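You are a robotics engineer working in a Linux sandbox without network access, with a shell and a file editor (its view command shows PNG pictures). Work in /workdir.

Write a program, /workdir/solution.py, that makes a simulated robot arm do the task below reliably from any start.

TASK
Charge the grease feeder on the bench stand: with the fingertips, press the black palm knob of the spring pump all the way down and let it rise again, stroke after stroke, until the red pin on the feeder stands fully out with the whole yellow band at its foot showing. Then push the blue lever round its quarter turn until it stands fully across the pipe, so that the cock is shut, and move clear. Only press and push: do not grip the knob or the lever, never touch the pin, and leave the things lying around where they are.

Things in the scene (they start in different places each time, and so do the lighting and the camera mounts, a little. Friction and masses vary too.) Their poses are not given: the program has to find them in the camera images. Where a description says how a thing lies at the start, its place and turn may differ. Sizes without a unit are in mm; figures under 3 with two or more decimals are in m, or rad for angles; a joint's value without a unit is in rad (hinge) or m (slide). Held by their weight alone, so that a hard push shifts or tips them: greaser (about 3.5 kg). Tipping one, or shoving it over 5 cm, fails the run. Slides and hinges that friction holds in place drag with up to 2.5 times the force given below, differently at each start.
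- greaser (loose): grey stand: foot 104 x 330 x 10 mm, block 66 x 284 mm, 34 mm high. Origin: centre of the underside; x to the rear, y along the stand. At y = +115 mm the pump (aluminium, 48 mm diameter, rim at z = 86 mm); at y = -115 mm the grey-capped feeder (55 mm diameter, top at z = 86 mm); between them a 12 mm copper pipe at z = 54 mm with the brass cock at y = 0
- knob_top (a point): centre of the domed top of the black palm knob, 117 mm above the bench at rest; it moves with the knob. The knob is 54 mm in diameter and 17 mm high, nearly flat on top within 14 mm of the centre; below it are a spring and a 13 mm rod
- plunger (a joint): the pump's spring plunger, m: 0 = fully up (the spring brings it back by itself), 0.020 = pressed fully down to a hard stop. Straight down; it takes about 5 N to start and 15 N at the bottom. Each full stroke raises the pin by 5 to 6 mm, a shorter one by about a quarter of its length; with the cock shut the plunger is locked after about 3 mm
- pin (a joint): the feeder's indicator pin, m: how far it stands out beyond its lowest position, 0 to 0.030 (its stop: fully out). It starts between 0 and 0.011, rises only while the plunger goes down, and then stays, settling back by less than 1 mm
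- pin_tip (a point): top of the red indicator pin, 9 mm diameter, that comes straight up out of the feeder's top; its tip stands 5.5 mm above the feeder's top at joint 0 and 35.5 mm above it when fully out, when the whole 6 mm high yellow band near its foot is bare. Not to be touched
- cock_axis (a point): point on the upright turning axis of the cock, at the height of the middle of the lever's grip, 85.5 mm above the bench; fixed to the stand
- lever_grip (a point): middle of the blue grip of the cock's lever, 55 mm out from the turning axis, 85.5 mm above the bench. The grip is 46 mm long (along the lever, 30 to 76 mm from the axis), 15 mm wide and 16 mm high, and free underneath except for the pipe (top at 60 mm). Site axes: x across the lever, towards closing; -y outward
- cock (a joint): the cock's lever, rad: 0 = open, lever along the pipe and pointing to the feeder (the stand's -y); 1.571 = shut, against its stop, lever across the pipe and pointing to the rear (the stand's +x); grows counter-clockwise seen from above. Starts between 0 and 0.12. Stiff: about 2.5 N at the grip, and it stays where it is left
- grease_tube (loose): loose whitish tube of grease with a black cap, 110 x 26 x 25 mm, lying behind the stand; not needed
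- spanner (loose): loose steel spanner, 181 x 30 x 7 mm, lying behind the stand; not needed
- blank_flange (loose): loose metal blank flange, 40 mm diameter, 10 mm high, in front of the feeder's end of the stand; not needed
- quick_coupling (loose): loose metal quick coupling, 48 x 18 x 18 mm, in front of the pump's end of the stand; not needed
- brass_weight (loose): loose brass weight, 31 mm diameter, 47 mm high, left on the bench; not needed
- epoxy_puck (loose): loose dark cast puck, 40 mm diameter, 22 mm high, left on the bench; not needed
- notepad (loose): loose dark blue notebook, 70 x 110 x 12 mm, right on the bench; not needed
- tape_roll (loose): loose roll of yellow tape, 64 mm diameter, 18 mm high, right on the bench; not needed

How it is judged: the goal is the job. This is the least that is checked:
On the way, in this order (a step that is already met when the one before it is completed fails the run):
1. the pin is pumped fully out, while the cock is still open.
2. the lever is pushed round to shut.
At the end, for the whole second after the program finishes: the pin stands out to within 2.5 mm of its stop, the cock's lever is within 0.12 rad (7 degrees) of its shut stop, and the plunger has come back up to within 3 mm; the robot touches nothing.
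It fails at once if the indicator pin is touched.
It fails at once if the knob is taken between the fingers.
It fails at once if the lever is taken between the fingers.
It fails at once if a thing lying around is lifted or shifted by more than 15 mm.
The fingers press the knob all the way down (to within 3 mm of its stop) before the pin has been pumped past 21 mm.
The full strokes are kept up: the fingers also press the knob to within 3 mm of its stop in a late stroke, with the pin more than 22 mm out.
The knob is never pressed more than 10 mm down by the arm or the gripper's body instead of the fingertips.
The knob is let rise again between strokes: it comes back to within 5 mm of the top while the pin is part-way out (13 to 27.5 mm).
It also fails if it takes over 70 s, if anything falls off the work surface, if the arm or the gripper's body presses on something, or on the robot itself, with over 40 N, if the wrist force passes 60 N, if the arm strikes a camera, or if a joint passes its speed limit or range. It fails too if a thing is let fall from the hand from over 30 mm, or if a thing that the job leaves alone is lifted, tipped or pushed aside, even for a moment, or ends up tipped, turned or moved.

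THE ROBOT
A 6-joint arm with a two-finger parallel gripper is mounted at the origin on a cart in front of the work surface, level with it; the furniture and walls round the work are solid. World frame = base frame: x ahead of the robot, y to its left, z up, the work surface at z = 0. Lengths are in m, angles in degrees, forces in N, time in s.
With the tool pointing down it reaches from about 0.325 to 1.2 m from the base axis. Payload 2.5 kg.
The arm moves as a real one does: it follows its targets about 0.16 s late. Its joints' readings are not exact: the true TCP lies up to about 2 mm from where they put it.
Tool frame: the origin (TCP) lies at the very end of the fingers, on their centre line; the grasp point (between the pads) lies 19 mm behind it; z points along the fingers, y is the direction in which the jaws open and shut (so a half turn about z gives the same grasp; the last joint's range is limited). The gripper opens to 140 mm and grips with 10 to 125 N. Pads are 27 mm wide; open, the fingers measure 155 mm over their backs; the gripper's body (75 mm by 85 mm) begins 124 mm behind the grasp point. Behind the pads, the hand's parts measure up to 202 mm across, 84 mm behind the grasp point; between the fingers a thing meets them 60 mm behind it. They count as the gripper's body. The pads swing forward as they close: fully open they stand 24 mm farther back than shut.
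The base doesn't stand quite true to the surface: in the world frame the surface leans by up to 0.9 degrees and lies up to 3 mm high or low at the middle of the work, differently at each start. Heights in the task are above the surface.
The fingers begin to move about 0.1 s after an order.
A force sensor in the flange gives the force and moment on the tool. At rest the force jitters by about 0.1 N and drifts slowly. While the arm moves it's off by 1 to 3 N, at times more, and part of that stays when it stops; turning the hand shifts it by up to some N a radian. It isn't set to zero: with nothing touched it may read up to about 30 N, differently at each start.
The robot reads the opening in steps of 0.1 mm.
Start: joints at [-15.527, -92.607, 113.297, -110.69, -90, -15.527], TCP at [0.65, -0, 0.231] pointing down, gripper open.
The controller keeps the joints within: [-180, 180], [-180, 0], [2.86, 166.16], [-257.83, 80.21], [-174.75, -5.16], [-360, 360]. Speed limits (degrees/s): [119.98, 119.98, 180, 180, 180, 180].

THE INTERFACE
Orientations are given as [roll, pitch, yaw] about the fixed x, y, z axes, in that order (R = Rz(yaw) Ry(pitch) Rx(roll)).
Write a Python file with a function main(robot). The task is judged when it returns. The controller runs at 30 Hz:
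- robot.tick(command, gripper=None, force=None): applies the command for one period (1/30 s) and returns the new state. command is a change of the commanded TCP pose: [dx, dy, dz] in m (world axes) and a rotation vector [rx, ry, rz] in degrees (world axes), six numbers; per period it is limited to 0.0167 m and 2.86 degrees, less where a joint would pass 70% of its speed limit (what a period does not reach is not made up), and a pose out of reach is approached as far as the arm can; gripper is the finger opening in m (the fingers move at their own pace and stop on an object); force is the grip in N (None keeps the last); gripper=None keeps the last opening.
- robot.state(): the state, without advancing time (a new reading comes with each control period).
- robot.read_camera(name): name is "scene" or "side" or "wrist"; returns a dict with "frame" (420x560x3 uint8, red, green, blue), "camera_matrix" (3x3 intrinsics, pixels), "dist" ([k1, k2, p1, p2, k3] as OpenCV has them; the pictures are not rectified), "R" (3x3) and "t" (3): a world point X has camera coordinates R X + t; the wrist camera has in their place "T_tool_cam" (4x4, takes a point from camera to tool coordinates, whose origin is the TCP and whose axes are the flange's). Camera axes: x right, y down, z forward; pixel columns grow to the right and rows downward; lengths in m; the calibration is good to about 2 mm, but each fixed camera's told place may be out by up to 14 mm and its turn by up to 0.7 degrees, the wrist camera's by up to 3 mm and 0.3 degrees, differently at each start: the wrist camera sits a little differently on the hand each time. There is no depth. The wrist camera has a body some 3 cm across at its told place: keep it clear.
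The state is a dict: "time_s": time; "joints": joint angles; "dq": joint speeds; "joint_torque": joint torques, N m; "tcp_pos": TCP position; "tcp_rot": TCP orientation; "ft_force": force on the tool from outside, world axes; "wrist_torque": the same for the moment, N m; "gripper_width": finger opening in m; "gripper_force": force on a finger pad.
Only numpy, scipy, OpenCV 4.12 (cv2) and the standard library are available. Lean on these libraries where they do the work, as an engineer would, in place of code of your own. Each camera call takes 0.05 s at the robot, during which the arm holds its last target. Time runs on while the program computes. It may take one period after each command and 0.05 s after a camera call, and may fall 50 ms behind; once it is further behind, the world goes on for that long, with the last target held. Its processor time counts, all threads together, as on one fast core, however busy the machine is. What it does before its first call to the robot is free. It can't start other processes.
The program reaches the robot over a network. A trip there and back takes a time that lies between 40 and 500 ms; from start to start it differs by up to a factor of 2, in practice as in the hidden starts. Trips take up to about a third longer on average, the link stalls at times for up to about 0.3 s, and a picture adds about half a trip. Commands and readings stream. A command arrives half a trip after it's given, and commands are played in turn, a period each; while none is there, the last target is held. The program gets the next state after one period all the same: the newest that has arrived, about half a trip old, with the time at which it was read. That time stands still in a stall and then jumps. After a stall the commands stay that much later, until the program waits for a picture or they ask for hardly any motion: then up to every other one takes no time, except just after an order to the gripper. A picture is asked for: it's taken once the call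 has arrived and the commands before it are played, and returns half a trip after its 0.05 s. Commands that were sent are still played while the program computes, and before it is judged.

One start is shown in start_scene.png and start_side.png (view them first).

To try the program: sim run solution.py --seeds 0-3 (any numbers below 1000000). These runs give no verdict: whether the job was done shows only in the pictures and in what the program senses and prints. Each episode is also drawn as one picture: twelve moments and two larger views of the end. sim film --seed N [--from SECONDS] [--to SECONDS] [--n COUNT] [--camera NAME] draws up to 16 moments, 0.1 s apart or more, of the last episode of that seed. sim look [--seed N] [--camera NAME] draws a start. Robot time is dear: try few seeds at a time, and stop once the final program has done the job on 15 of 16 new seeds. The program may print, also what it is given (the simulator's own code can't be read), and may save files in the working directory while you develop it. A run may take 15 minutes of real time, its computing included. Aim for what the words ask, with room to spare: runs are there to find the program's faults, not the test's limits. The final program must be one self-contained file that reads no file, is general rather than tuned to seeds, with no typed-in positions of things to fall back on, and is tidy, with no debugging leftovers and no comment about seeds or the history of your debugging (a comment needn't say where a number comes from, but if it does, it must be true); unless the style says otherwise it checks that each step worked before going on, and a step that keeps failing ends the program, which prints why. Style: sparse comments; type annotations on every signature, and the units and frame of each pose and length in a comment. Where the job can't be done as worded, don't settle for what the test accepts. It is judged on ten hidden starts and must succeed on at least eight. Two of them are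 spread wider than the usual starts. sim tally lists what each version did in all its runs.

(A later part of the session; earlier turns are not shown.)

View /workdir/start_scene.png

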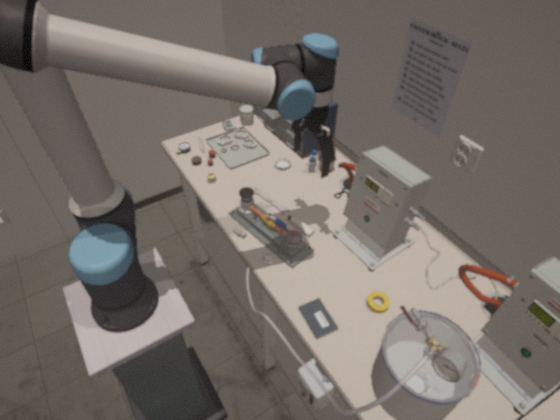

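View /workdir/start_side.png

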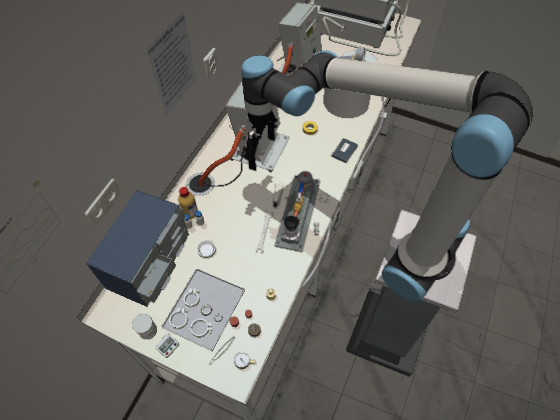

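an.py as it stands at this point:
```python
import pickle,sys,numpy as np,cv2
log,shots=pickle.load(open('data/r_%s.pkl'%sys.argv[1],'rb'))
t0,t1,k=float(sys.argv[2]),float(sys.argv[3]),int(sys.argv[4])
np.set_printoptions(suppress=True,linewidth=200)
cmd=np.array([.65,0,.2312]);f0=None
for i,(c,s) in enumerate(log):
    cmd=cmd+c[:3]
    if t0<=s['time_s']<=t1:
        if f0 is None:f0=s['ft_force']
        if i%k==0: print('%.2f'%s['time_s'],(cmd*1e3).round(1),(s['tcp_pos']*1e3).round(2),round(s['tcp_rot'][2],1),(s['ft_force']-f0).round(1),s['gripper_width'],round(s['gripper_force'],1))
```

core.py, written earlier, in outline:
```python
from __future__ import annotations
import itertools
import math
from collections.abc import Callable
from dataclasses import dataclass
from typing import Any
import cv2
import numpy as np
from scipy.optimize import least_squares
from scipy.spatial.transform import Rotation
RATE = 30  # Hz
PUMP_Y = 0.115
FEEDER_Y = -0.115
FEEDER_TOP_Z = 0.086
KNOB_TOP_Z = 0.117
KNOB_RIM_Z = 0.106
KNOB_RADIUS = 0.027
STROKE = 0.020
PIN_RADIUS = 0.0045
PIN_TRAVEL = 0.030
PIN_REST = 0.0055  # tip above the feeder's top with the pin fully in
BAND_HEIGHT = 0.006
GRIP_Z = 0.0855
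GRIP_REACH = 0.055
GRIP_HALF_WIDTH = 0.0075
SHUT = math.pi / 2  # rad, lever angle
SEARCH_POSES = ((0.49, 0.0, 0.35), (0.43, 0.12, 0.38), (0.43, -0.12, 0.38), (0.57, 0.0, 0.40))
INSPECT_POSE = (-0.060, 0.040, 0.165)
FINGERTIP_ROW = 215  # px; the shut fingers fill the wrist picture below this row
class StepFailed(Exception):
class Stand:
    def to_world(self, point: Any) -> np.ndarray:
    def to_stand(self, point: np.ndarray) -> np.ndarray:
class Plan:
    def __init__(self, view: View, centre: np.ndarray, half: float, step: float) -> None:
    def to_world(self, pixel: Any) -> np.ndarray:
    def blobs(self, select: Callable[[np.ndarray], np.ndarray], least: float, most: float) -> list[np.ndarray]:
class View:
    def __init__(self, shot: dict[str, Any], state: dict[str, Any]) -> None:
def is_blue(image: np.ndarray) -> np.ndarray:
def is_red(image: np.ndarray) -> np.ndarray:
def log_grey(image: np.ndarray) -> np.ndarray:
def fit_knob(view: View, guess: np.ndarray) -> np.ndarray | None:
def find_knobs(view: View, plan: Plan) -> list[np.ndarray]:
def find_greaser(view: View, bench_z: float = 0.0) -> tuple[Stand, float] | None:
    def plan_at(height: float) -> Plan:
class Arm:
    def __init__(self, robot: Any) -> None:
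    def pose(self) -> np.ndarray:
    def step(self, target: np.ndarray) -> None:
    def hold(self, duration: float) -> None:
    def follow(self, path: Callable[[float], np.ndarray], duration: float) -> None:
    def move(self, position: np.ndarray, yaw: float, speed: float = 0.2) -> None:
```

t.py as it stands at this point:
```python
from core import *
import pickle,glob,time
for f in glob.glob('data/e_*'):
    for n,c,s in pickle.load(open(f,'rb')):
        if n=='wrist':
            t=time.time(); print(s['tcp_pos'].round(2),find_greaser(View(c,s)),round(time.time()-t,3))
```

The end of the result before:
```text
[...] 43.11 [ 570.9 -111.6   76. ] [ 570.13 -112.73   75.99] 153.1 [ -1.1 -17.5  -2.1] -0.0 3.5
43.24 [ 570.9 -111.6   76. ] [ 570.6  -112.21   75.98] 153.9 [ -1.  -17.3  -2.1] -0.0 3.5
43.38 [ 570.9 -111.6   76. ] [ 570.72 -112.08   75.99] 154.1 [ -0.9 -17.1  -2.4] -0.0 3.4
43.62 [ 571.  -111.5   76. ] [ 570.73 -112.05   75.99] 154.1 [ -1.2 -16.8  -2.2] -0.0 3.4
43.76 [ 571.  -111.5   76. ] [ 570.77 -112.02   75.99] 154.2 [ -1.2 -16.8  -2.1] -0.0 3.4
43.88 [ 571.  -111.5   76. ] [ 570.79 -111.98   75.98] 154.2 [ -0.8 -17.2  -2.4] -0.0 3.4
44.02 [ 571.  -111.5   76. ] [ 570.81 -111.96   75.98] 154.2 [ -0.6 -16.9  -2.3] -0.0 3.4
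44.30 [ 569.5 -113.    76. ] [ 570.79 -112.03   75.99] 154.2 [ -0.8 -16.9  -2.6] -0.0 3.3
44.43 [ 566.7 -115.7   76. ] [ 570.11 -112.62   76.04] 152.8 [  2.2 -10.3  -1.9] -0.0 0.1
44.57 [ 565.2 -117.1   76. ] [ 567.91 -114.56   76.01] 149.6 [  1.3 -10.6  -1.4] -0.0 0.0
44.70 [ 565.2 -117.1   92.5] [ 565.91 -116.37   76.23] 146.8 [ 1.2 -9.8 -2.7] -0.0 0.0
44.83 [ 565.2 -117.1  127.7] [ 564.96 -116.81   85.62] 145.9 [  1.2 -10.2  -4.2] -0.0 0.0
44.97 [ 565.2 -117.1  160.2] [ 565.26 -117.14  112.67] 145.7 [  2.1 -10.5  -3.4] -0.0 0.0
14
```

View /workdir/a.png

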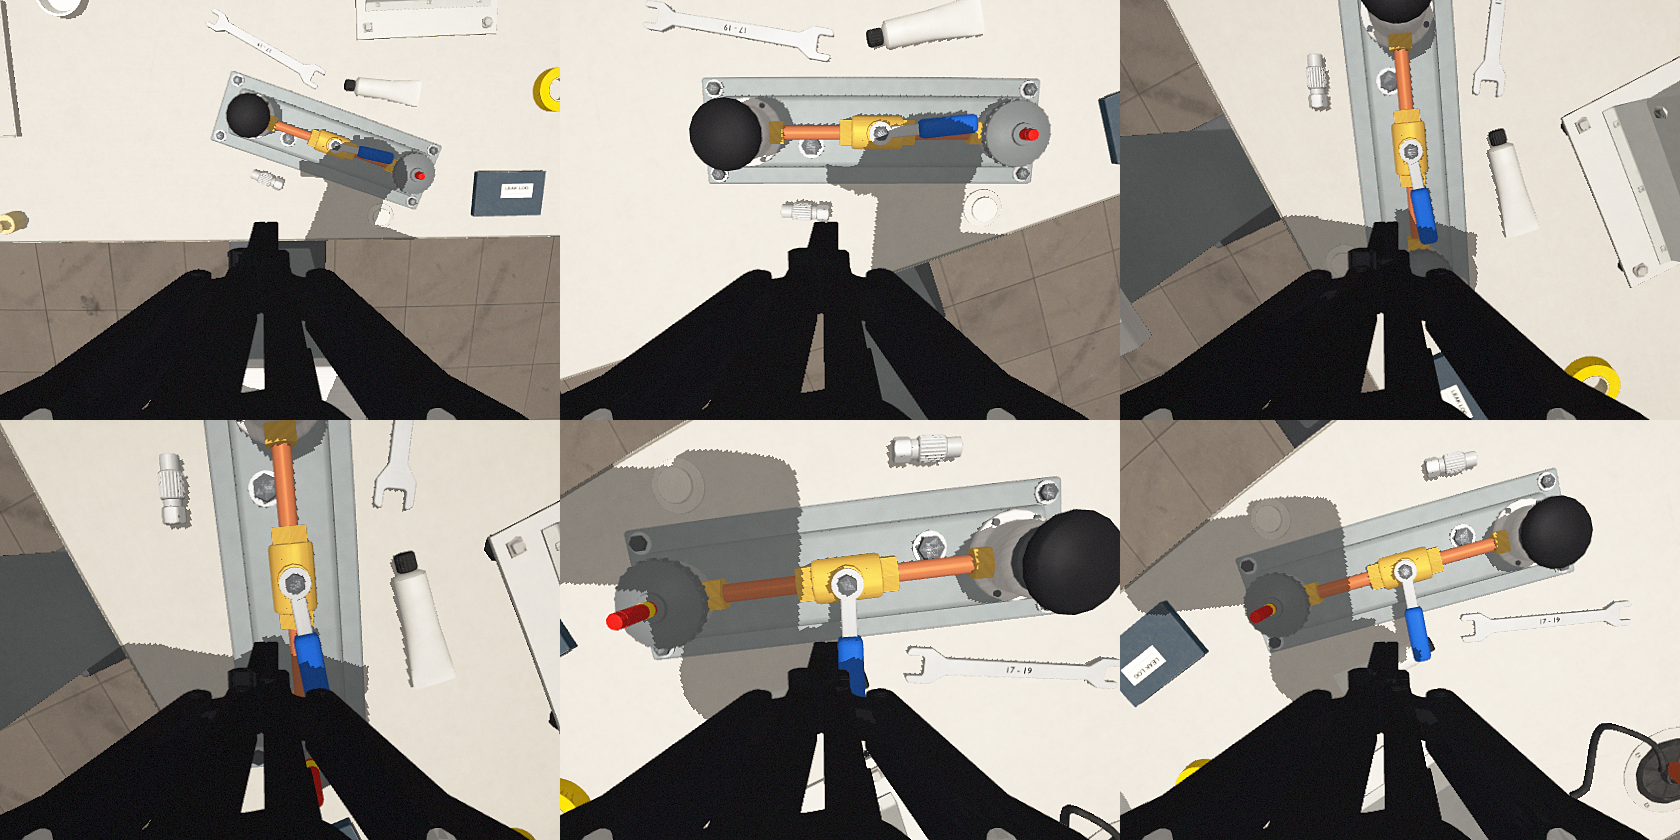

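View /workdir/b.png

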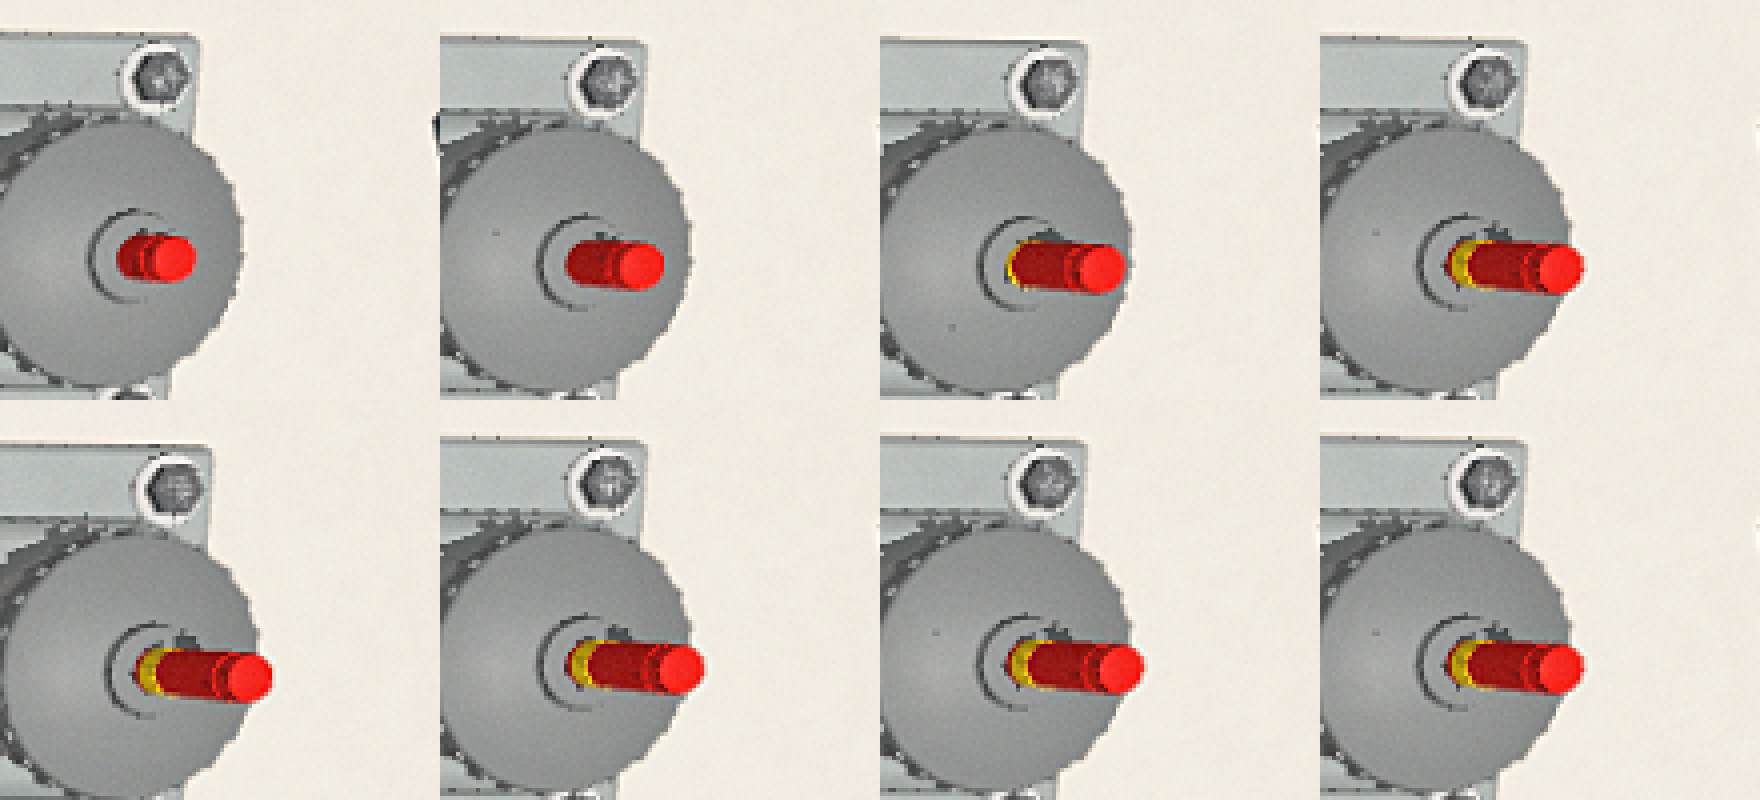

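```bash
cd /workdir; python3 an.py 60742 5.1 6.0 1 | cut -c1-110; python3 - <<'E'
import pickle,numpy as np,cv2
from core import *
np.set_printoptions(suppress=True,precision=4)
log,sh=pickle.load(open('data/r_60742.pkl','rb'))
for n,c,s in sh: print(s['time_s'],s['tcp_pos'],np.abs(s['dq']).max())
a=pickle.load(open('data/e_11749.pkl','rb'))
def ray(i,px):
    v=View(a[i][1],a[i][2]); u=cv2.undistortPoints(np.array([[px]],float),a[i][1]['camera_matrix'],a[i][1]['dist'])[0,0]
    return v.position,v.rotation@np.append(u,1)
for px in [(374,164),(540,157),(396,131),(540,124)]:
    p,d=ray(2,px); print(px,p+d*(0.01-p[2])/d[2])
E
```

```text
5.12 [567.8  32.9 120.7] [567.85  32.92 122.61] -19.0 [0. 0. 0.] 0.0 0.0
5.15 [567.8  32.9 120.3] [567.84  32.93 122.27] -19.0 [-0.3 -0.2 -0.2] 0.0 0.0
5.18 [567.8  32.9 120. ] [567.85  32.92 121.94] -19.0 [-0.1 -0.4  0.1] 0.0 0.0
5.22 [567.8  32.9 119.7] [567.84  32.92 121.61] -19.0 [ 0.1 -0.6  0.8] 0.0 0.0
5.25 [567.8  32.9 119.3] [567.85  32.92 121.29] -19.0 [-0.2 -1.   0.3] 0.0 0.0
5.28 [567.8  32.9 119. ] [567.85  32.92 120.96] -19.0 [ 0.4 -0.4  0.1] 0.0 0.0
5.32 [567.8  32.9 118.7] [567.85  32.92 120.63] -19.0 [ 0.4 -0.2 -0.3] 0.0 0.0
5.35 [567.8  32.9 118.3] [567.85  32.93 120.29] -19.0 [0.4 0.4 0.6] 0.0 0.0
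5.38 [567.8  32.9 118. ] [567.85  32.92 119.96] -19.0 [0.5 0.4 0.4] 0.0 0.0
5.42 [567.8  32.9 117.7] [567.84  32.92 119.62] -19.0 [ 0.2  0.1 -0.1] 0.0 0.0
5.45 [567.8  32.9 117.3] [567.84  32.92 119.29] -19.0 [ 0.3 -0.3  0.4] 0.0 0.0
5.48 [567.8  32.9 117. ] [567.84  32.93 118.95] -19.0 [ 0.4 -0.2  0.1] 0.0 0.0
5.52 [567.8  32.9 116.7] [567.85  32.92 118.62] -19.0 [-0.2 -0.7  2.3] 0.0 1.3
5.55 [567.8  32.9 116.3] [567.9   32.91 118.37] -19.0 [-1.7  0.2  4.7] 0.0 2.1
5.58 [567.8  32.9 116. ] [567.9   32.91 118.07] -19.0 [-2.1  0.2  4.5] 0.0 2.3
5.62 [567.8  32.9 115.7] [567.9   32.91 117.77] -19.0 [-2.6  0.5  5. ] 0.0 2.3
5.65 [567.8  32.9 115.3] [567.91  32.9  117.45] -19.0 [-2.7  0.5  5. ] 0.0 2.4
5.68 [567.8  32.9 115. ] [567.91  32.91 117.12] -19.0 [-2.2  0.1  5.1] 0.0 2.4
5.72 [567.8  32.9 114.7] [567.91  32.91 116.8 ] -19.0 [-2.   0.2  4.6] 0.0 2.5
5.75 [567.8  32.9 114.3] [567.91  32.92 116.47] -19.0 [-2.1  0.2  5.2] 0.0 2.6
5.78 [567.8  32.9 114. ] [567.91  32.91 116.14] -19.0 [-2.4  0.3  5.4] 0.0 2.6
5.82 [567.8  32.9 113.7] [567.91  32.91 115.81] -19.0 [-2.4  1.   5.4] 0.0 2.7
5.85 [567.8  32.9 113.3] [567.92  32.91 115.48] -19.0 [-2.5  0.9  5.3] 0.0 2.8
5.88 [567.8  32.9 113. ] [567.92  32.92 115.16] -19.0 [-2.4  0.7  5.8] 0.0 2.8
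5.92 [567.8  32.9 112.7] [567.91  32.92 114.82] -19.0 [-2.3  0.5  5.8] 0.0 2.9
5.94 [567.8  32.9 112.3] [567.92  32.92 114.58] -19.0 [-2.5  0.5  5.5] 0.0 3.0
5.98 [567.8  32.9 112. ] [567.92  32.92 114.17] -19.0 [-2.9  0.9  6.3] 0.0 3.0
1.5 [ 0.4901 -0.      0.35  ] 0.1214089764118658
2.95 [ 0.4853 -0.0199  0.1651] 0.13316511114216098
13.425 [ 0.4868 -0.0185  0.165 ] 0.16600113923946547
17.25 [ 0.4869 -0.0184  0.165 ] 0.2772341908878641
21.0667 [ 0.4868 -0.0185  0.165 ] 0.1356271344247234
24.9 [ 0.4876 -0.0181  0.1649] 1.3100980092887875
28.875 [ 0.4868 -0.0185  0.165 ] 0.17595423118299242
32.7 [ 0.4868 -0.0185  0.165 ] 0.12156780673979689
36.5167 [ 0.4868 -0.0185  0.165 ] 0.11099981209867871
38.7 [ 0.4958 -0.1172  0.16  ] 0.0995806126624676
40.075 [ 0.4958 -0.1172  0.076 ] 0.06261212512879247
43.5917 [ 0.5707 -0.1121  0.076 ] 0.07106097240589632
44.1667 [ 0.5708 -0.112   0.076 ] 0.03151741348520496
45.6083 [ 0.5653 -0.1172  0.17  ] 0.12679415123211132
(374, 164) [ 0.6701 -0.1182  0.01  ]
(540, 157) [ 0.6794 -0.3193  0.01  ]
(396, 131) [ 0.7086 -0.142   0.01  ]
(540, 124) [ 0.7183 -0.3139  0.01  ]
```

```bash
cd /workdir; cat > solution.py <<'E'
"""Charge the grease feeder with the palm pump, then shut the cock.

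Lengths are in m, angles in rad, forces in N and times in s. Poses are in the world
frame unless marked "stand": origin under the cock, x to the rear, y towards the pump.
All pressing and pushing is done with the fingers shut and pointing down.
"""
import itertools
import math
from collections.abc import Callable
from typing import Any, NamedTuple

import cv2
import numpy as np
from numpy.typing import ArrayLike
from scipy.optimize import least_squares
from scipy.spatial.transform import Rotation

RATE = 30  # Hz
ATTEMPTS = 3
GRIP_FORCE = 100.0  # N
OVERLOAD = 38.0  # N on the fingertips
TOUCH = 1.5  # N on the fingertips
LAST_CLEAR_ROW = 245  # px; the hand fills the wrist picture below this row

# The greaser (m, stand).
PUMP_Y = 0.115
FEEDER_Y = -0.115
FEEDER_TOP_Z = 0.086
KNOB_TOP_Z = 0.117
KNOB_RIM_Z = 0.106
KNOB_RADIUS = 0.027
STROKE = 0.020
PIN_RADIUS = 0.0045
PIN_TRAVEL = 0.030
PIN_REST = 0.0055  # tip above the feeder's top with the pin fully in
LEAST_RISE, MOST_RISE = 0.005, 0.006  # of the pin in a full stroke
BAND_HEIGHT = 0.006
GRIP_Z = 0.0855
GRIP_REACH = 0.055
SHUT = math.pi / 2  # rad, lever angle

# TCP positions from which the bench is searched (m, world).
SEARCH_POSES = ((0.49, 0.0, 0.35), (0.43, 0.12, 0.38), (0.43, -0.12, 0.38), (0.57, 0.0, 0.40))
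# TCP height that clears the whole greaser (m, stand).
TRAVEL_Z = 0.165
# TCP poses that show knob, lever and the side of the pin together: x, y, z (m), yaw (rad), stand.
FRONT_VIEW = (-0.068, 0.040, TRAVEL_Z, 0.0)
REAR_VIEW = (0.064, 0.040, TRAVEL_Z, math.pi)

# The TCP while pushing the lever (m): out from the axis, behind the lever's centre line, above the bench.
PUSH_REACH, PUSH_GAP, PUSH_Z = 0.050, 0.019, 0.075
PUSH_LEAD = 0.17  # rad; the hand turns ahead of the lever, so that the finger's outer edge bears on it


class StepFailed(Exception):
    """A step did not work, and the job cannot go on."""


class Stand(NamedTuple):
    origin: np.ndarray  # m, world
    yaw: float  # rad, about world z

    def to_world(self, point: ArrayLike) -> np.ndarray:
        return self.origin + Rotation.from_euler("z", self.yaw).apply(point)

    def to_stand(self, point: np.ndarray) -> np.ndarray:
        return Rotation.from_euler("z", -self.yaw).apply(point - self.origin)

    def pose(self, x: float, y: float, z: float, yaw: float = 0.0) -> np.ndarray:
        """World x, y, z (m) and yaw (rad) of a pose given in the stand frame."""
        return np.append(self.to_world((x, y, z)), self.yaw + yaw)


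class Greaser(NamedTuple):
    stand: Stand
    lever: float  # rad from open
    pin: float  # m out from its lowest position
    band: float  # m of yellow showing

    def charged(self) -> bool:
        return self.pin > PIN_TRAVEL - 0.002 and self.band > BAND_HEIGHT - 0.0015


class View:
    """An undistorted wrist picture with the camera's rotation and position (m, world)."""

    def __init__(self, shot: dict[str, Any], state: dict[str, Any]) -> None:
        tool = Rotation.from_euler("xyz", state["tcp_rot"], degrees=True).as_matrix()
        mount = np.asarray(shot["T_tool_cam"])
        self.rotation = tool @ mount[:3, :3]
        self.position = state["tcp_pos"] + tool @ mount[:3, 3]
        self.matrix = np.asarray(shot["camera_matrix"])
        self.image = cv2.undistort(shot["frame"], self.matrix, np.asarray(shot["dist"]))[:LAST_CLEAR_ROW]

    def sample(self, corner: np.ndarray, across: ArrayLike, down: ArrayLike, size: tuple[int, int]) -> np.ndarray:
        """Redraws the picture on a plane, given its corner and the steps per column and row (m, world)."""
        warp = self.matrix @ self.rotation.T @ np.column_stack([across, down, corner - self.position])
        return cv2.warpPerspective(self.image, warp, size, flags=cv2.INTER_LINEAR | cv2.WARP_INVERSE_MAP,
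                                   borderValue=(128, 128, 128))


class Plan:
    """A square of a picture redrawn on a level plane, columns along world x and rows along world y."""

    def __init__(self, view: View, centre: np.ndarray, half: float, step: float) -> None:
        # centre: m, world; half: half the side, m; step: m per pixel.
        self.corner = centre - (half, half, 0.0)
        self.step = step
        side = round(2 * half / step)
        self.image = view.sample(self.corner, (step, 0, 0), (0, step, 0), (side, side))

    def to_world(self, pixel: np.ndarray) -> np.ndarray:
        return self.corner + (pixel[0] * self.step, pixel[1] * self.step, 0.0)

    def blobs(self, select: Callable[[np.ndarray], np.ndarray], least: float, most: float) -> list[np.ndarray]:
        """Centres (m, world) of the selected patches with an area between least and most (m^2)."""
        mask = cv2.morphologyEx(select(self.image).astype(np.uint8), cv2.MORPH_OPEN, np.ones((3, 3), np.uint8))
        _, _, stats, centres = cv2.connectedComponentsWithStats(mask)
        areas = stats[1:, cv2.CC_STAT_AREA] * self.step**2
        return [self.to_world(centre) for centre, area in zip(centres[1:], areas) if least < area < most]


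def has_hue(image: np.ndarray, hue: int, spread: int) -> np.ndarray:
    """Mask of the strongly coloured pixels near a hue on OpenCV's scale of 180."""
    hues, saturations, values = cv2.split(cv2.cvtColor(image, cv2.COLOR_RGB2HSV))
    return (np.abs((hues.astype(int) - hue + 90) % 180 - 90) <= spread) & (saturations > 120) & (values > 35)


def is_blue(image: np.ndarray) -> np.ndarray:
    return has_hue(image, 112, 13)


def is_red(image: np.ndarray) -> np.ndarray:
    return has_hue(image, 178, 7)


def log_grey(image: np.ndarray) -> np.ndarray:
    return np.log(cv2.cvtColor(image, cv2.COLOR_RGB2GRAY).astype(np.float32) + 15)


def fit_knob(view: View, guess: np.ndarray) -> np.ndarray | None:
    """Centre of the knob's outline near a guess (both m, world), or None if there is no such disc."""
    plan = Plan(view, guess, 0.04, 0.0005)
    middle, rays = len(plan.image) // 2, 90
    polar = cv2.warpPolar(log_grey(plan.image), (middle, rays), (middle, middle), middle, cv2.INTER_LINEAR)
    radius = round(KNOB_RADIUS / plan.step)
    inner, outer = radius - 10, radius + 10
    radii = inner + np.argmax(cv2.Sobel(polar, cv2.CV_32F, 1, 0)[:, inner:outer], axis=1)
    turns = np.arange(rays) * 2 * np.pi / rays
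    edge = middle + radii[:, None] * np.column_stack([np.cos(turns), np.sin(turns)])
    fit = least_squares(lambda c: np.linalg.norm(edge - c[:2], axis=1) - c[2], [middle, middle, radius], loss="cauchy")
    if np.mean(np.abs(fit.fun) < 2.5) < 0.55 or abs(fit.x[2] / radius - 1) > 0.1:
        return None
    return plan.to_world(fit.x)


def find_knobs(view: View, plan: Plan) -> list[np.ndarray]:
    """Centres (m, world) of the dark discs of the knob's size."""
    radius = round(KNOB_RADIUS / plan.step)
    half = round(1.25 * radius)
    template = cv2.circle(np.ones((2 * half + 1, 2 * half + 1), np.float32), (half, half), radius, 0, -1)
    score = cv2.matchTemplate(log_grey(plan.image), template, cv2.TM_CCOEFF)
    knobs = []
    for _ in range(4):
        peak = cv2.minMaxLoc(score)[3]
        cv2.circle(score, peak, radius, 0, -1)
        knobs.append(fit_knob(view, plan.to_world(np.add(peak, half))))
    return [knob for knob in knobs if knob is not None]


def measure_pin(view: View, pin: np.ndarray, top_z: float) -> tuple[float, float]:
    """How far the pin is out and how much yellow shows (m), from a point on it and the feeder's top (m, world).

    Cast from the camera on to the feeder's top, the pin is a streak that points away from the camera.
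    """
    step, count = 0.0002, 350
    height = view.position[2] - top_z
    offset = (pin - view.position) * height / (view.position[2] - pin[2]) * (1, 1, 0)
    outward = offset / np.linalg.norm(offset)
    ranges = np.linalg.norm(offset) + (np.arange(count) - count / 2) * step
    sideways = np.cross((0, 0, 0.0005), outward)
    corner = view.position - (0, 0, height) + ranges[0] * outward - 3 * sideways
    strip = view.sample(corner, step * outward, sideways, (count, 7))
    profile = strip.mean(axis=0, keepdims=True).astype(np.uint8)
    red = ranges[is_red(profile)[0]]
    if not red.size:
        return math.nan, 0.0
    beneath = ranges < red[-1]
    foot = ranges[has_hue(profile, 13, 24)[0] & beneath].min(initial=red[0])
    length = height * (1 - (foot + 2 * PIN_RADIUS) / red[-1])
    band = np.count_nonzero(has_hue(profile, 25, 12)[0] & beneath) * step * height / foot
    return length - PIN_REST, band


def find_greaser(view: View, bench_z: float) -> Greaser | None:
    """Picks the knob, grip and pin that fit together best; bench_z is the bench's height (m, world)."""
    def plan_at(height: float) -> Plan:
        return Plan(view, np.append(view.position[:2], bench_z + height), 0.3, 0.001)

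    knobs = find_knobs(view, plan_at(KNOB_RIM_Z))
    grips = plan_at(GRIP_Z).blobs(is_blue, 4e-4, 12e-4)
    pins = plan_at(FEEDER_TOP_Z + PIN_TRAVEL / 2).blobs(is_red, 0.3e-4, 4e-4)
    best, best_misfit = None, 0.015
    for knob, grip, pin in itertools.product(knobs, grips, pins):
        along = (knob - pin)[:2]
        span = np.linalg.norm(along)
        stand = Stand(np.append(knob[:2] - along / span * PUMP_Y, bench_z), math.atan2(-along[0], along[1]))
        x, y, _ = stand.to_stand(grip)
        lever = math.atan2(x, -y)
        misfit = math.hypot((span - (PUMP_Y - FEEDER_Y)) / 2, math.hypot(x, y) - GRIP_REACH)
        if misfit < best_misfit and -0.2 < lever < SHUT + 0.2:
            best, best_misfit = Greaser(stand, lever, *measure_pin(view, pin, bench_z + FEEDER_TOP_Z)), misfit
    return best


class Arm:
    """Streams TCP poses, each x, y, z (m) and yaw (rad) in the world frame, and keeps the readings."""

    def __init__(self, robot: Any) -> None:
        self.robot = robot
        self.state = robot.state()
        self.target = np.append(self.state["tcp_pos"], math.radians(self.state["tcp_rot"][2]))
        self.trace: list[tuple[float, float]] = []  # TCP height (m, world) and load (N)
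        self.guarded = True

    @property
    def load(self) -> float:
        """Force on the two fingertips (N); unlike the flange sensor, the pads do not drift."""
        return 2 * self.state["gripper_force"]

    def step(self, target: np.ndarray) -> None:
        *shift, turn = target - self.target
        self.state = self.robot.tick([*shift, 0.0, 0.0, math.degrees(turn)], gripper=0.0, force=GRIP_FORCE)
        self.target = target
        self.trace.append((self.state["tcp_pos"][2], self.load))
        if self.guarded and self.load > OVERLOAD:
            raise StepFailed(f"the fingers met {self.load:.0f} N")

    def hold(self, duration: float) -> None:
        for _ in range(round(duration * RATE)):
            self.step(self.target)

    def follow(self, path: Callable[[float], np.ndarray], duration: float) -> None:
        """Runs along path(0..1), starting and stopping smoothly."""
        for share in np.linspace(0, 1, math.ceil(duration * RATE) + 1)[1:]:
            self.step(path(share * share * (3 - 2 * share)))

    def move(self, pose: np.ndarray, speed: float = 0.2) -> None:
        """Moves in a straight line at no more than a mean speed (m/s)."""
        start, change = self.target, pose - self.target
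        duration = max(np.linalg.norm(change[:3]) / speed, abs(change[3]) / 0.9, 0.3)
        self.follow(lambda share: start + share * change, duration)

    def rise_to(self, z: float) -> None:
        """Moves straight up to at least a height (m, world)."""
        self.move(self.target + (0, 0, max(z - self.target[2], 0), 0), 0.12)

    def settle(self) -> dict[str, Any]:
        """Waits for the arm to rest; a picture is only taken once the commands sent have been played."""
        for _ in range(2 * ATTEMPTS):
            self.hold(0.45)
            shot = self.robot.read_camera("wrist")
            self.state = self.robot.state()
            if np.abs(self.state["dq"]).max() < 0.6 and np.linalg.norm(self.state["tcp_pos"] - self.target[:3]) < 0.003:
                return shot
        raise StepFailed("the arm does not come to rest at its target")

    def look_from(self, pose: np.ndarray) -> View:
        self.move(pose)
        shot = self.settle()
        return View(shot, self.state)


def search(arm: Arm) -> Stand:
    for position in SEARCH_POSES:
        greaser = find_greaser(arm.look_from(np.append(position, 0.0)), 0.0)
        if greaser:
            return greaser.stand
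    raise StepFailed("the greaser is not to be seen on the bench")


def inspect(arm: Arm, stand: Stand, pose: tuple[float, float, float, float]) -> Greaser:
    """Measures the greaser from a pose (m and rad, stand), or from a little higher if that fails."""
    for attempt in range(ATTEMPTS):
        view = arm.look_from(stand.pose(*pose) + (0, 0, 0.025 * attempt, 0))
        greaser = find_greaser(view, stand.origin[2])
        if greaser and math.isfinite(greaser.pin):
            return greaser
    raise StepFailed("the knob, the lever and the pin cannot be made out from close by")


def over_knob(stand: Stand, depth: float) -> np.ndarray:
    """TCP pose (m and rad, world) on the pump's axis, a depth (m) below the knob's top at rest."""
    return stand.pose(0.0, PUMP_Y, KNOB_TOP_Z - depth)


def go_to_knob(arm: Arm, stand: Stand) -> None:
    arm.move(over_knob(stand, -0.030))
    arm.move(over_knob(stand, -0.010), 0.08)


def touch_knob(arm: Arm, stand: Stand) -> Stand:
    """Presses the knob about half-way, and corrects the stand's height by where the fingers met it."""
    go_to_knob(arm, stand)
    arm.trace.clear()
    arm.move(over_knob(stand, 0.010), 0.015)
    arm.settle()
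    top = next((z for z, load in arm.trace + [(arm.state["tcp_pos"][2], arm.load)] if load > TOUCH), None)
    if top is None:
        raise StepFailed("the fingers did not meet the knob where it was seen")
    return Stand(np.append(stand.origin[:2], top - KNOB_TOP_Z), stand.yaw)


def find_pump_stop(arm: Arm, stand: Stand) -> float:
    """Finishes the first stroke in small steps and returns the commanded depth (m) that reaches the stop.

    The stop is too stiff, and the link too slow, to catch it on the move.
    """
    spring = math.inf
    for depth in STROKE + 0.00035 * np.arange(10):
        arm.move(over_knob(stand, depth), 0.02)
        arm.settle()
        if arm.load > min(spring + 2.0, 21.0):
            return depth
        spring = arm.load
    raise StepFailed("the plunger's stop was not felt")


def stroke(arm: Arm, stand: Stand, depth: float) -> None:
    """Presses the knob to a depth (m) and dwells there until the arm has caught up."""
    arm.move(over_knob(stand, depth), 0.04)
    arm.hold(0.45)


def release(arm: Arm, stand: Stand) -> None:
    arm.move(over_knob(stand, -0.008), 0.05)
    arm.hold(0.2)


def strokes_to_fill(pin: float) -> int:
    """Strokes that are sure to bring the pin from a position (m) up against its stop."""
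    return max(math.ceil((PIN_TRAVEL - pin + 0.0005) / LEAST_RISE), 1)


def charge(arm: Arm, greaser: Greaser) -> Greaser:
    """Pumps until the pin has been driven against its stop and is seen there, band and all."""
    stand = touch_knob(arm, greaser.stand)
    depth = find_pump_stop(arm, stand)
    release(arm, stand)
    done, failures = 1, 0
    while failures < ATTEMPTS:
        before = greaser.pin
        needed = strokes_to_fill(before)
        # While the pin has far to go, stop short and look again so as not to pump on against a full feeder.
        count = needed if needed <= 2 else int((PIN_TRAVEL - before) / MOST_RISE)
        for _ in range(count - done):
            stroke(arm, stand, depth)
            release(arm, stand)
        arm.rise_to(over_knob(stand, -0.025)[2])
        greaser = inspect(arm, stand, FRONT_VIEW)
        stand = greaser.stand
        print(f"{count} stroke(s): pin {before * 1e3:.1f} -> {greaser.pin * 1e3:.1f} mm, band {greaser.band * 1e3:.1f} mm")
        if count == needed and greaser.charged():
            return greaser
        if greaser.pin - before < LEAST_RISE / 2:
            failures += 1
        done = 0
        go_to_knob(arm, stand)
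    raise StepFailed("pumping does not bring the pin fully out")


def behind_lever(stand: Stand, angle: float, z: float = PUSH_Z) -> np.ndarray:
    """TCP pose (m and rad, world) that holds the lever at an angle (rad), with the camera over the cock."""
    x, y, _ = Rotation.from_euler("z", angle).apply((-PUSH_GAP, -PUSH_REACH, 0.0))
    return stand.pose(x, y, z, angle + math.pi / 2 + PUSH_LEAD)


def push_lever(arm: Arm, greaser: Greaser) -> None:
    """Comes down behind the lever, sweeps it most of the way round and creeps on to its stop."""
    stand = greaser.stand
    start = greaser.lever - 0.18
    near = max(SHUT - 0.14, start)
    arm.move(behind_lever(stand, start, TRAVEL_Z))
    arm.move(behind_lever(stand, start), 0.08)
    arm.settle()
    if arm.load > 2 * TOUCH:
        raise StepFailed("the fingers landed on something beside the lever")

    arm.trace.clear()
    arm.follow(lambda share: behind_lever(stand, start + share * (near - start)), 0.4 + (near - start) / 0.6)
    loads = [load for _, load in arm.trace if load > TOUCH]
    drag = float(np.median(loads)) if loads else 6.0
    for angle in np.arange(near, SHUT + 0.12, 0.04 / RATE):
        arm.step(behind_lever(stand, angle))
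        if arm.load > 1.2 * drag + 2.0:
            break
    arm.move(behind_lever(stand, angle - 0.18))
    arm.rise_to(stand.origin[2] + TRAVEL_Z)


def shut_cock(arm: Arm, greaser: Greaser) -> Greaser:
    for _ in range(ATTEMPTS):
        push_lever(arm, greaser)
        greaser = inspect(arm, greaser.stand, REAR_VIEW)
        print(f"lever at {math.degrees(greaser.lever):.1f} degrees, pin {greaser.pin * 1e3:.1f} mm")
        if greaser.lever > SHUT - 0.06:
            return greaser
    raise StepFailed("the lever does not go round to its stop")


def main(robot: Any) -> None:
    arm = Arm(robot)
    try:
        greaser = inspect(arm, search(arm), FRONT_VIEW)
        greaser = charge(arm, greaser)
        shut_cock(arm, greaser)
        print("done: the feeder is charged and the cock is shut")
    except StepFailed as failure:
        print(f"stopped: {failure}")
    arm.guarded = False
    arm.rise_to(TRAVEL_Z + 0.06)
    arm.hold(0.4)
E
cat > t.py <<'E'
from solution import *
import pickle,glob,time,sys
for k in sys.argv[1:]:
    print(k)
    for n,c,s in pickle.load(open('data/r_%s.pkl'%k,'rb'))[1]:
        if s['tcp_pos'][2]<.15: continue
        g=find_greaser(View(c,s),0.0)
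        print(s['time_s'],s['tcp_pos'].round(3),g and (g.stand.origin.round(4),round(g.stand.yaw,3),round(g.lever,3),round(g.pin*1e3,1),round(g.band*1e3,1)))
E
python3 t.py 60742
```

```text
60742
1.5 [ 0.49 -0.    0.35] (array([ 0.5291, -0.0772,  0.    ]), -0.331, 0.109, np.float64(6.7), np.float64(0.0))
2.95 [ 0.485 -0.02   0.165] (array([ 0.5305, -0.0759,  0.    ]), -0.33, 0.105, np.float64(8.0), np.float64(0.0))
13.425 [ 0.487 -0.018  0.165] (array([ 0.5303, -0.076 ,  0.    ]), -0.33, 0.107, np.float64(14.9), np.float64(0.0))
17.25 [ 0.487 -0.018  0.165] (array([ 0.53 , -0.076,  0.   ]), -0.33, 0.109, np.float64(22.7), np.float64(3.0))
21.0667 [ 0.487 -0.018  0.165] (array([ 0.5301, -0.0759,  0.    ]), -0.331, 0.111, np.float64(28.1), np.float64(7.6))
24.9 [ 0.488 -0.018  0.165] (array([ 0.5288, -0.0765,  0.    ]), -0.332, 0.112, np.float64(28.4), np.float64(7.9))
28.875 [ 0.487 -0.018  0.165] (array([ 0.53  , -0.0759,  0.    ]), -0.332, 0.112, np.float64(28.5), np.float64(7.6))
32.7 [ 0.487 -0.018  0.165] (array([ 0.5301, -0.0759,  0.    ]), -0.331, 0.112, np.float64(28.1), np.float64(7.6))
36.5167 [ 0.487 -0.018  0.165] (array([ 0.5301, -0.0759,  0.    ]), -0.331, 0.112, np.float64(28.1), np.float64(7.6))
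38.7 [ 0.496 -0.117  0.16 ] None
45.6083 [ 0.565 -0.117  0.17 ] (array([ 0.5351, -0.0793,  0.    ]), -0.329, 1.462, np.float64(28.9), np.float64(7.3))
```

```bash
cd /workdir; python3 - <<'E'
import pickle,numpy as np
np.set_printoptions(linewidth=250)
log,sh=pickle.load(open('data/r_60742.pkl','rb'))
for i in (1,2,3,4,7):
    f=sh[i][1]['frame'].astype(int); r=134 if i==1 else 136
    for ch in (0,1,2): print(' '.join('%3d'%v for v in f[r,455:502,ch]))
    print()
E
```

```text
159 157 154 155 155 149 151 151 141 151 227 136 154 209 255 252 249 248 247 247 246 247 250 246 169 136 144 138 140 140 137 133 139 136 122 144 234 246 242 242 242 241 241 242 242 241 240
163 157 159 175  36  14  23  21  19  21  34  24  25  35  63  50  47  46  43  40  39  42  32  51 138 150 147 140 140 140 138 134 140 140 124 143 228 240 236 236 236 235 236 236 237 236 233
159 158 161 173  37  10  16  17   8  19  27  21  21  28  58  39  40  39  37  34  32  37  21  45 137 148 146 140 140 140 138 135 139 136 126 139 215 231 226 227 227 225 227 226 227 225 224

107 170 158 152 155 155 150 152 153 154 154 152 153 152 153 152 176 192 146 161 241 255 251 250 248 247 247 245 246 249 255 122 136 139 135 132 128 160 239 247 243 242 241 241 241 242 243
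106 170 161 155 158 172  60  10  22  25  27  20  23  22  24  29  21  27  28  19  47  56  49  53  47  42  47  35  42  36  15 159 146 143 138 136 132 157 232 241 237 235 235 235 236 236 237
106 171 159 156 160 170  55   6  17  28  25  21  22  24  15  26  18  24  20  16  43  47  43  43  36  31  40  25  33  25   5 158 142 139 133 133 132 151 221 232 228 226 225 225 226 225 227

 63 160 161 156 152 155 135 230 143 153 152 154 153 152 152 150 152 153 149 149 146 196 175 142 160 215 255 252 249 248 247 246 246 246 248 247 177 126 206 247 242 241 240 242 242 242 243
 64 161 164 157 158 163 119 170   0  22  27  26  29  27  24  26  24  28  23  28  24  32  34  16  32  39  56  53  50  46  37  42  42  40  30  41 102 144 201 241 235 235 235 237 237 237 238
 64 158 159 156 159 174  31   0  18  26  25  22  26  22  25  20  19  26  20  27  14  29  23  12  26  32  49  48  41  36  27  31  37  27  16  31  99 144 190 231 226 225 224 227 226 225 228

103 171 158 154 161  97 101 136 188 181 161 217 144 149 149 152 151 150 152 150 151 152 149 151 148 180 172 147 123 113 255 255 250 248 247 247 245 246 245 246 243 240 241 242 242 242 243
104 173 159 157 164 112  15  38 168 157 136 159   4  15  23  21  26  23  26  24  29  29  25  25  26  32  19  29  22  17  57  56  48  42  45  35  35  39  40  27 100 220 244 238 237 236 237
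104 171 159 157 165 111  21  11  16  18  16  24  22  15  22  21  23  24  19  19  24  22  22  21  24  25  13  20  23  11  51  48  43  34  33  28  21  34  33  10  90 205 236 227 227 226 226

109 169 160 153 161 100  90 137 187 180 159 215 144 148 151 152 152 151 151 153 152 153 152 152 149 178 176 148 123 113 255 255 249 248 247 247 247 246 246 245 242 241 240 242 241 242 242
108 169 163 156 164 110  38  37 167 154 136 155   3  15  20  24  26  29  26  27  32  31  21  28  31  26  33  23  23  18  62  53  45  44  44  42  44  39  37  25  46 203 245 239 237 238 236
106 169 163 153 164 110  45  10  10  12  17  17  20  13  21  21  28  24  26  25  28  23  25  26  26  20  30  25  22  12  56  44  40  32  33  31  31  34  30  13  40 191 236 228 227 227 225
```

```bash
cd /workdir; sed -i 's/self.pin > PIN_TRAVEL - 0.002 and/self.pin > PIN_TRAVEL - 0.0035 and/' solution.py; cat solution.py rec.py > run.py; sim run run.py --seeds 1-3
```

```text
seed 1: ran (34.77 s, 0.16 s of it while the program computed)
  peaks (forces smoothed over 0.04 s; joint_speed as a share of its limit): {'wrist_N': 22.74, 'joint_speed': 0.45}
  printed:
    4 stroke(s): pin 2.7 -> 27.5 mm, band 6.8 mm
    1 stroke(s): pin 27.5 -> 27.4 mm, band 6.8 mm
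    lever at 88.8 degrees, pin 28.4 mm
    done: the feeder is charged and the cock is shut
    key 47416
seed 2: ran (36.68 s, 0.05 s of it while the program computed)
  peaks (forces smoothed over 0.04 s; joint_speed as a share of its limit): {'wrist_N': 21.49, 'joint_speed': 0.47}
  printed:
    4 stroke(s): pin 4.4 -> 27.6 mm, band 7.3 mm
    1 stroke(s): pin 27.6 -> 27.6 mm, band 7.3 mm
    lever at 89.7 degrees, pin 27.9 mm
    done: the feeder is charged and the cock is shut
    key 47718
seed 3: ran (37.27 s, 0.06 s of it while the program computed)
  peaks (forces smoothed over 0.04 s; joint_speed as a share of its limit): {'wrist_N': 25.1, 'joint_speed': 0.45}
  printed:
    4 stroke(s): pin 5.5 -> 27.9 mm, band 7.3 mm
    1 stroke(s): pin 27.9 -> 28.0 mm, band 7.7 mm
    lever at 88.7 degrees, pin 27.9 mm
    done: the feeder is charged and the cock is shut
    key 48398
seed 1 drawn, picture: /workdir/pics/film_6_1.png
seed 2 drawn, picture: /workdir/pics/film_6_2.png
seed 3 drawn, picture: /workdir/pics/film_6_3.png
3 run
```

View /workdir/pics/film_6_1.png

```bash
cd /workdir; cat > plot.py <<'E'
import pickle,sys,numpy as np,cv2
rows=[];crops=[]
for k in sys.argv[1:]:
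    log,sh=pickle.load(open('data/r_%s.pkl'%k,'rb'))
    im=np.full((260,1700,3),255,np.uint8)
    t=np.array([s['time_s'] for c,s in log]);z=np.array([s['tcp_pos'][2] for c,s in log]);g=np.array([2*s['gripper_force'] for c,s in log]);f=np.array([s['ft_force'][2] for c,s in log]);f-=f[5]
    sx=1690/max(t[-1],40)
    for v in range(0,31,5): cv2.line(im,(0,240-v*8),(1700,240-v*8),(220,220,220))
    for y,c in ((240-(z-.07)*3000,(255,0,0)),(240-f*8,(0,180,0)),(240-g*8,(0,0,255))):
        cv2.polylines(im,[np.c_[t*sx,y].astype(np.int32)],False,c)
    cv2.putText(im,k+' %.0fs'%t[-1],(5,15),0,.5,(0,0,0)); rows.append(im)
cv2.imwrite('a.png',np.vstack(rows))
E
python3 plot.py 47416 47718 48398; python3 t.py 47416 47718 48398
```

View /workdir/a.png

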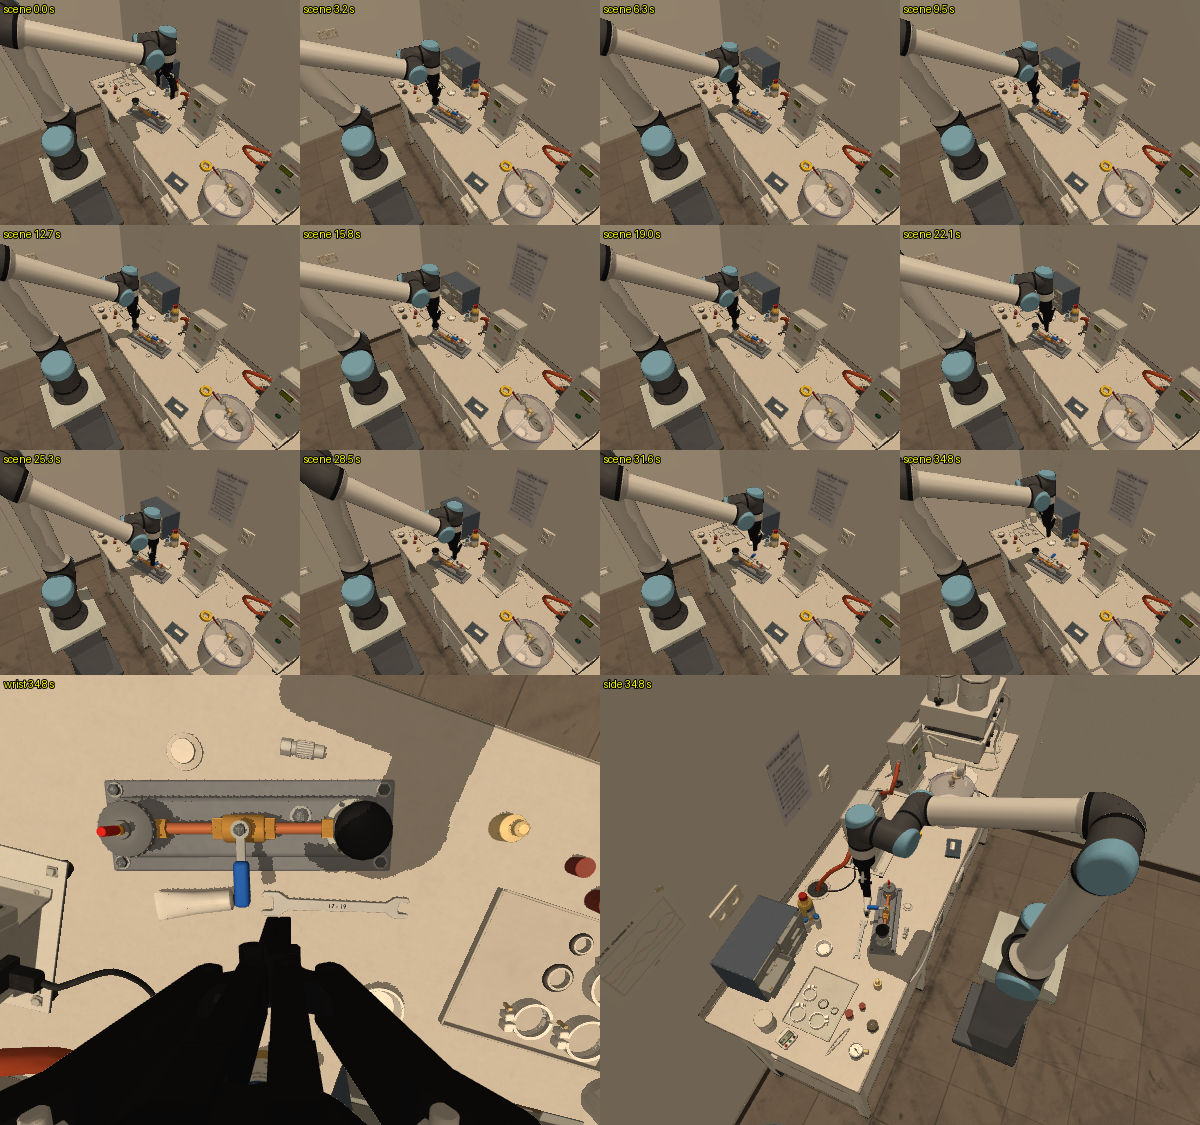

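```text
47416
1.5667 [ 0.49 -0.    0.35] (array([0.5675, 0.0772, 0.    ]), 0.316, 0.065, np.float64(-3.7), np.float64(0.0))
3.2667 [0.49  0.094 0.165] (array([0.5683, 0.0761, 0.    ]), 0.32, 0.054, np.float64(2.7), np.float64(0.0))
16.3833 [0.491 0.093 0.163] (array([0.5683, 0.0759, 0.    ]), 0.321, 0.051, np.float64(27.1), np.float64(6.4))
20.7083 [0.491 0.093 0.163] (array([0.5683, 0.0759, 0.    ]), 0.321, 0.052, np.float64(27.0), np.float64(6.8))
32.4833 [0.616 0.134 0.163] (array([0.5751, 0.0714, 0.    ]), 0.322, 1.56, np.float64(28.1), np.float64(7.2))
47718
1.5833 [ 0.49 -0.    0.35] (array([0.5204, 0.0947, 0.    ]), -0.275, 0.086, np.float64(-1.8), np.float64(0.0))
3.475 [0.466 0.152 0.165] (array([0.5208, 0.096 , 0.    ]), -0.282, 0.104, np.float64(4.4), np.float64(0.0))
16.5417 [0.467 0.153 0.165] (array([0.5208, 0.0958, 0.    ]), -0.283, 0.104, np.float64(27.6), np.float64(7.3))
20.85 [0.467 0.153 0.165] (array([0.5207, 0.0958, 0.    ]), -0.283, 0.105, np.float64(27.6), np.float64(7.3))
34.3917 [0.593 0.116 0.165] (array([0.527 , 0.0941, 0.    ]), -0.282, 1.569, np.float64(27.9), np.float64(7.5))
48398
1.5583 [ 0.49 -0.    0.35] (array([ 0.4967, -0.0161,  0.    ]), 0.071, 0.074, np.float64(4.9), np.float64(0.0))
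3.2 [0.426 0.019 0.165] (array([ 0.4968, -0.0162,  0.    ]), 0.065, 0.088, np.float64(5.5), np.float64(0.0))
18.1083 [0.426 0.019 0.161] (array([ 0.4966, -0.0162,  0.    ]), 0.063, 0.093, np.float64(27.6), np.float64(6.9))
22.4167 [0.426 0.02  0.161] (array([ 0.4965, -0.0162,  0.    ]), 0.062, 0.097, np.float64(27.3), np.float64(7.2))
34.9833 [0.558 0.029 0.161] (array([ 0.499 , -0.0186,  0.    ]), 0.064, 1.577, np.float64(27.3), np.float64(7.0))
```

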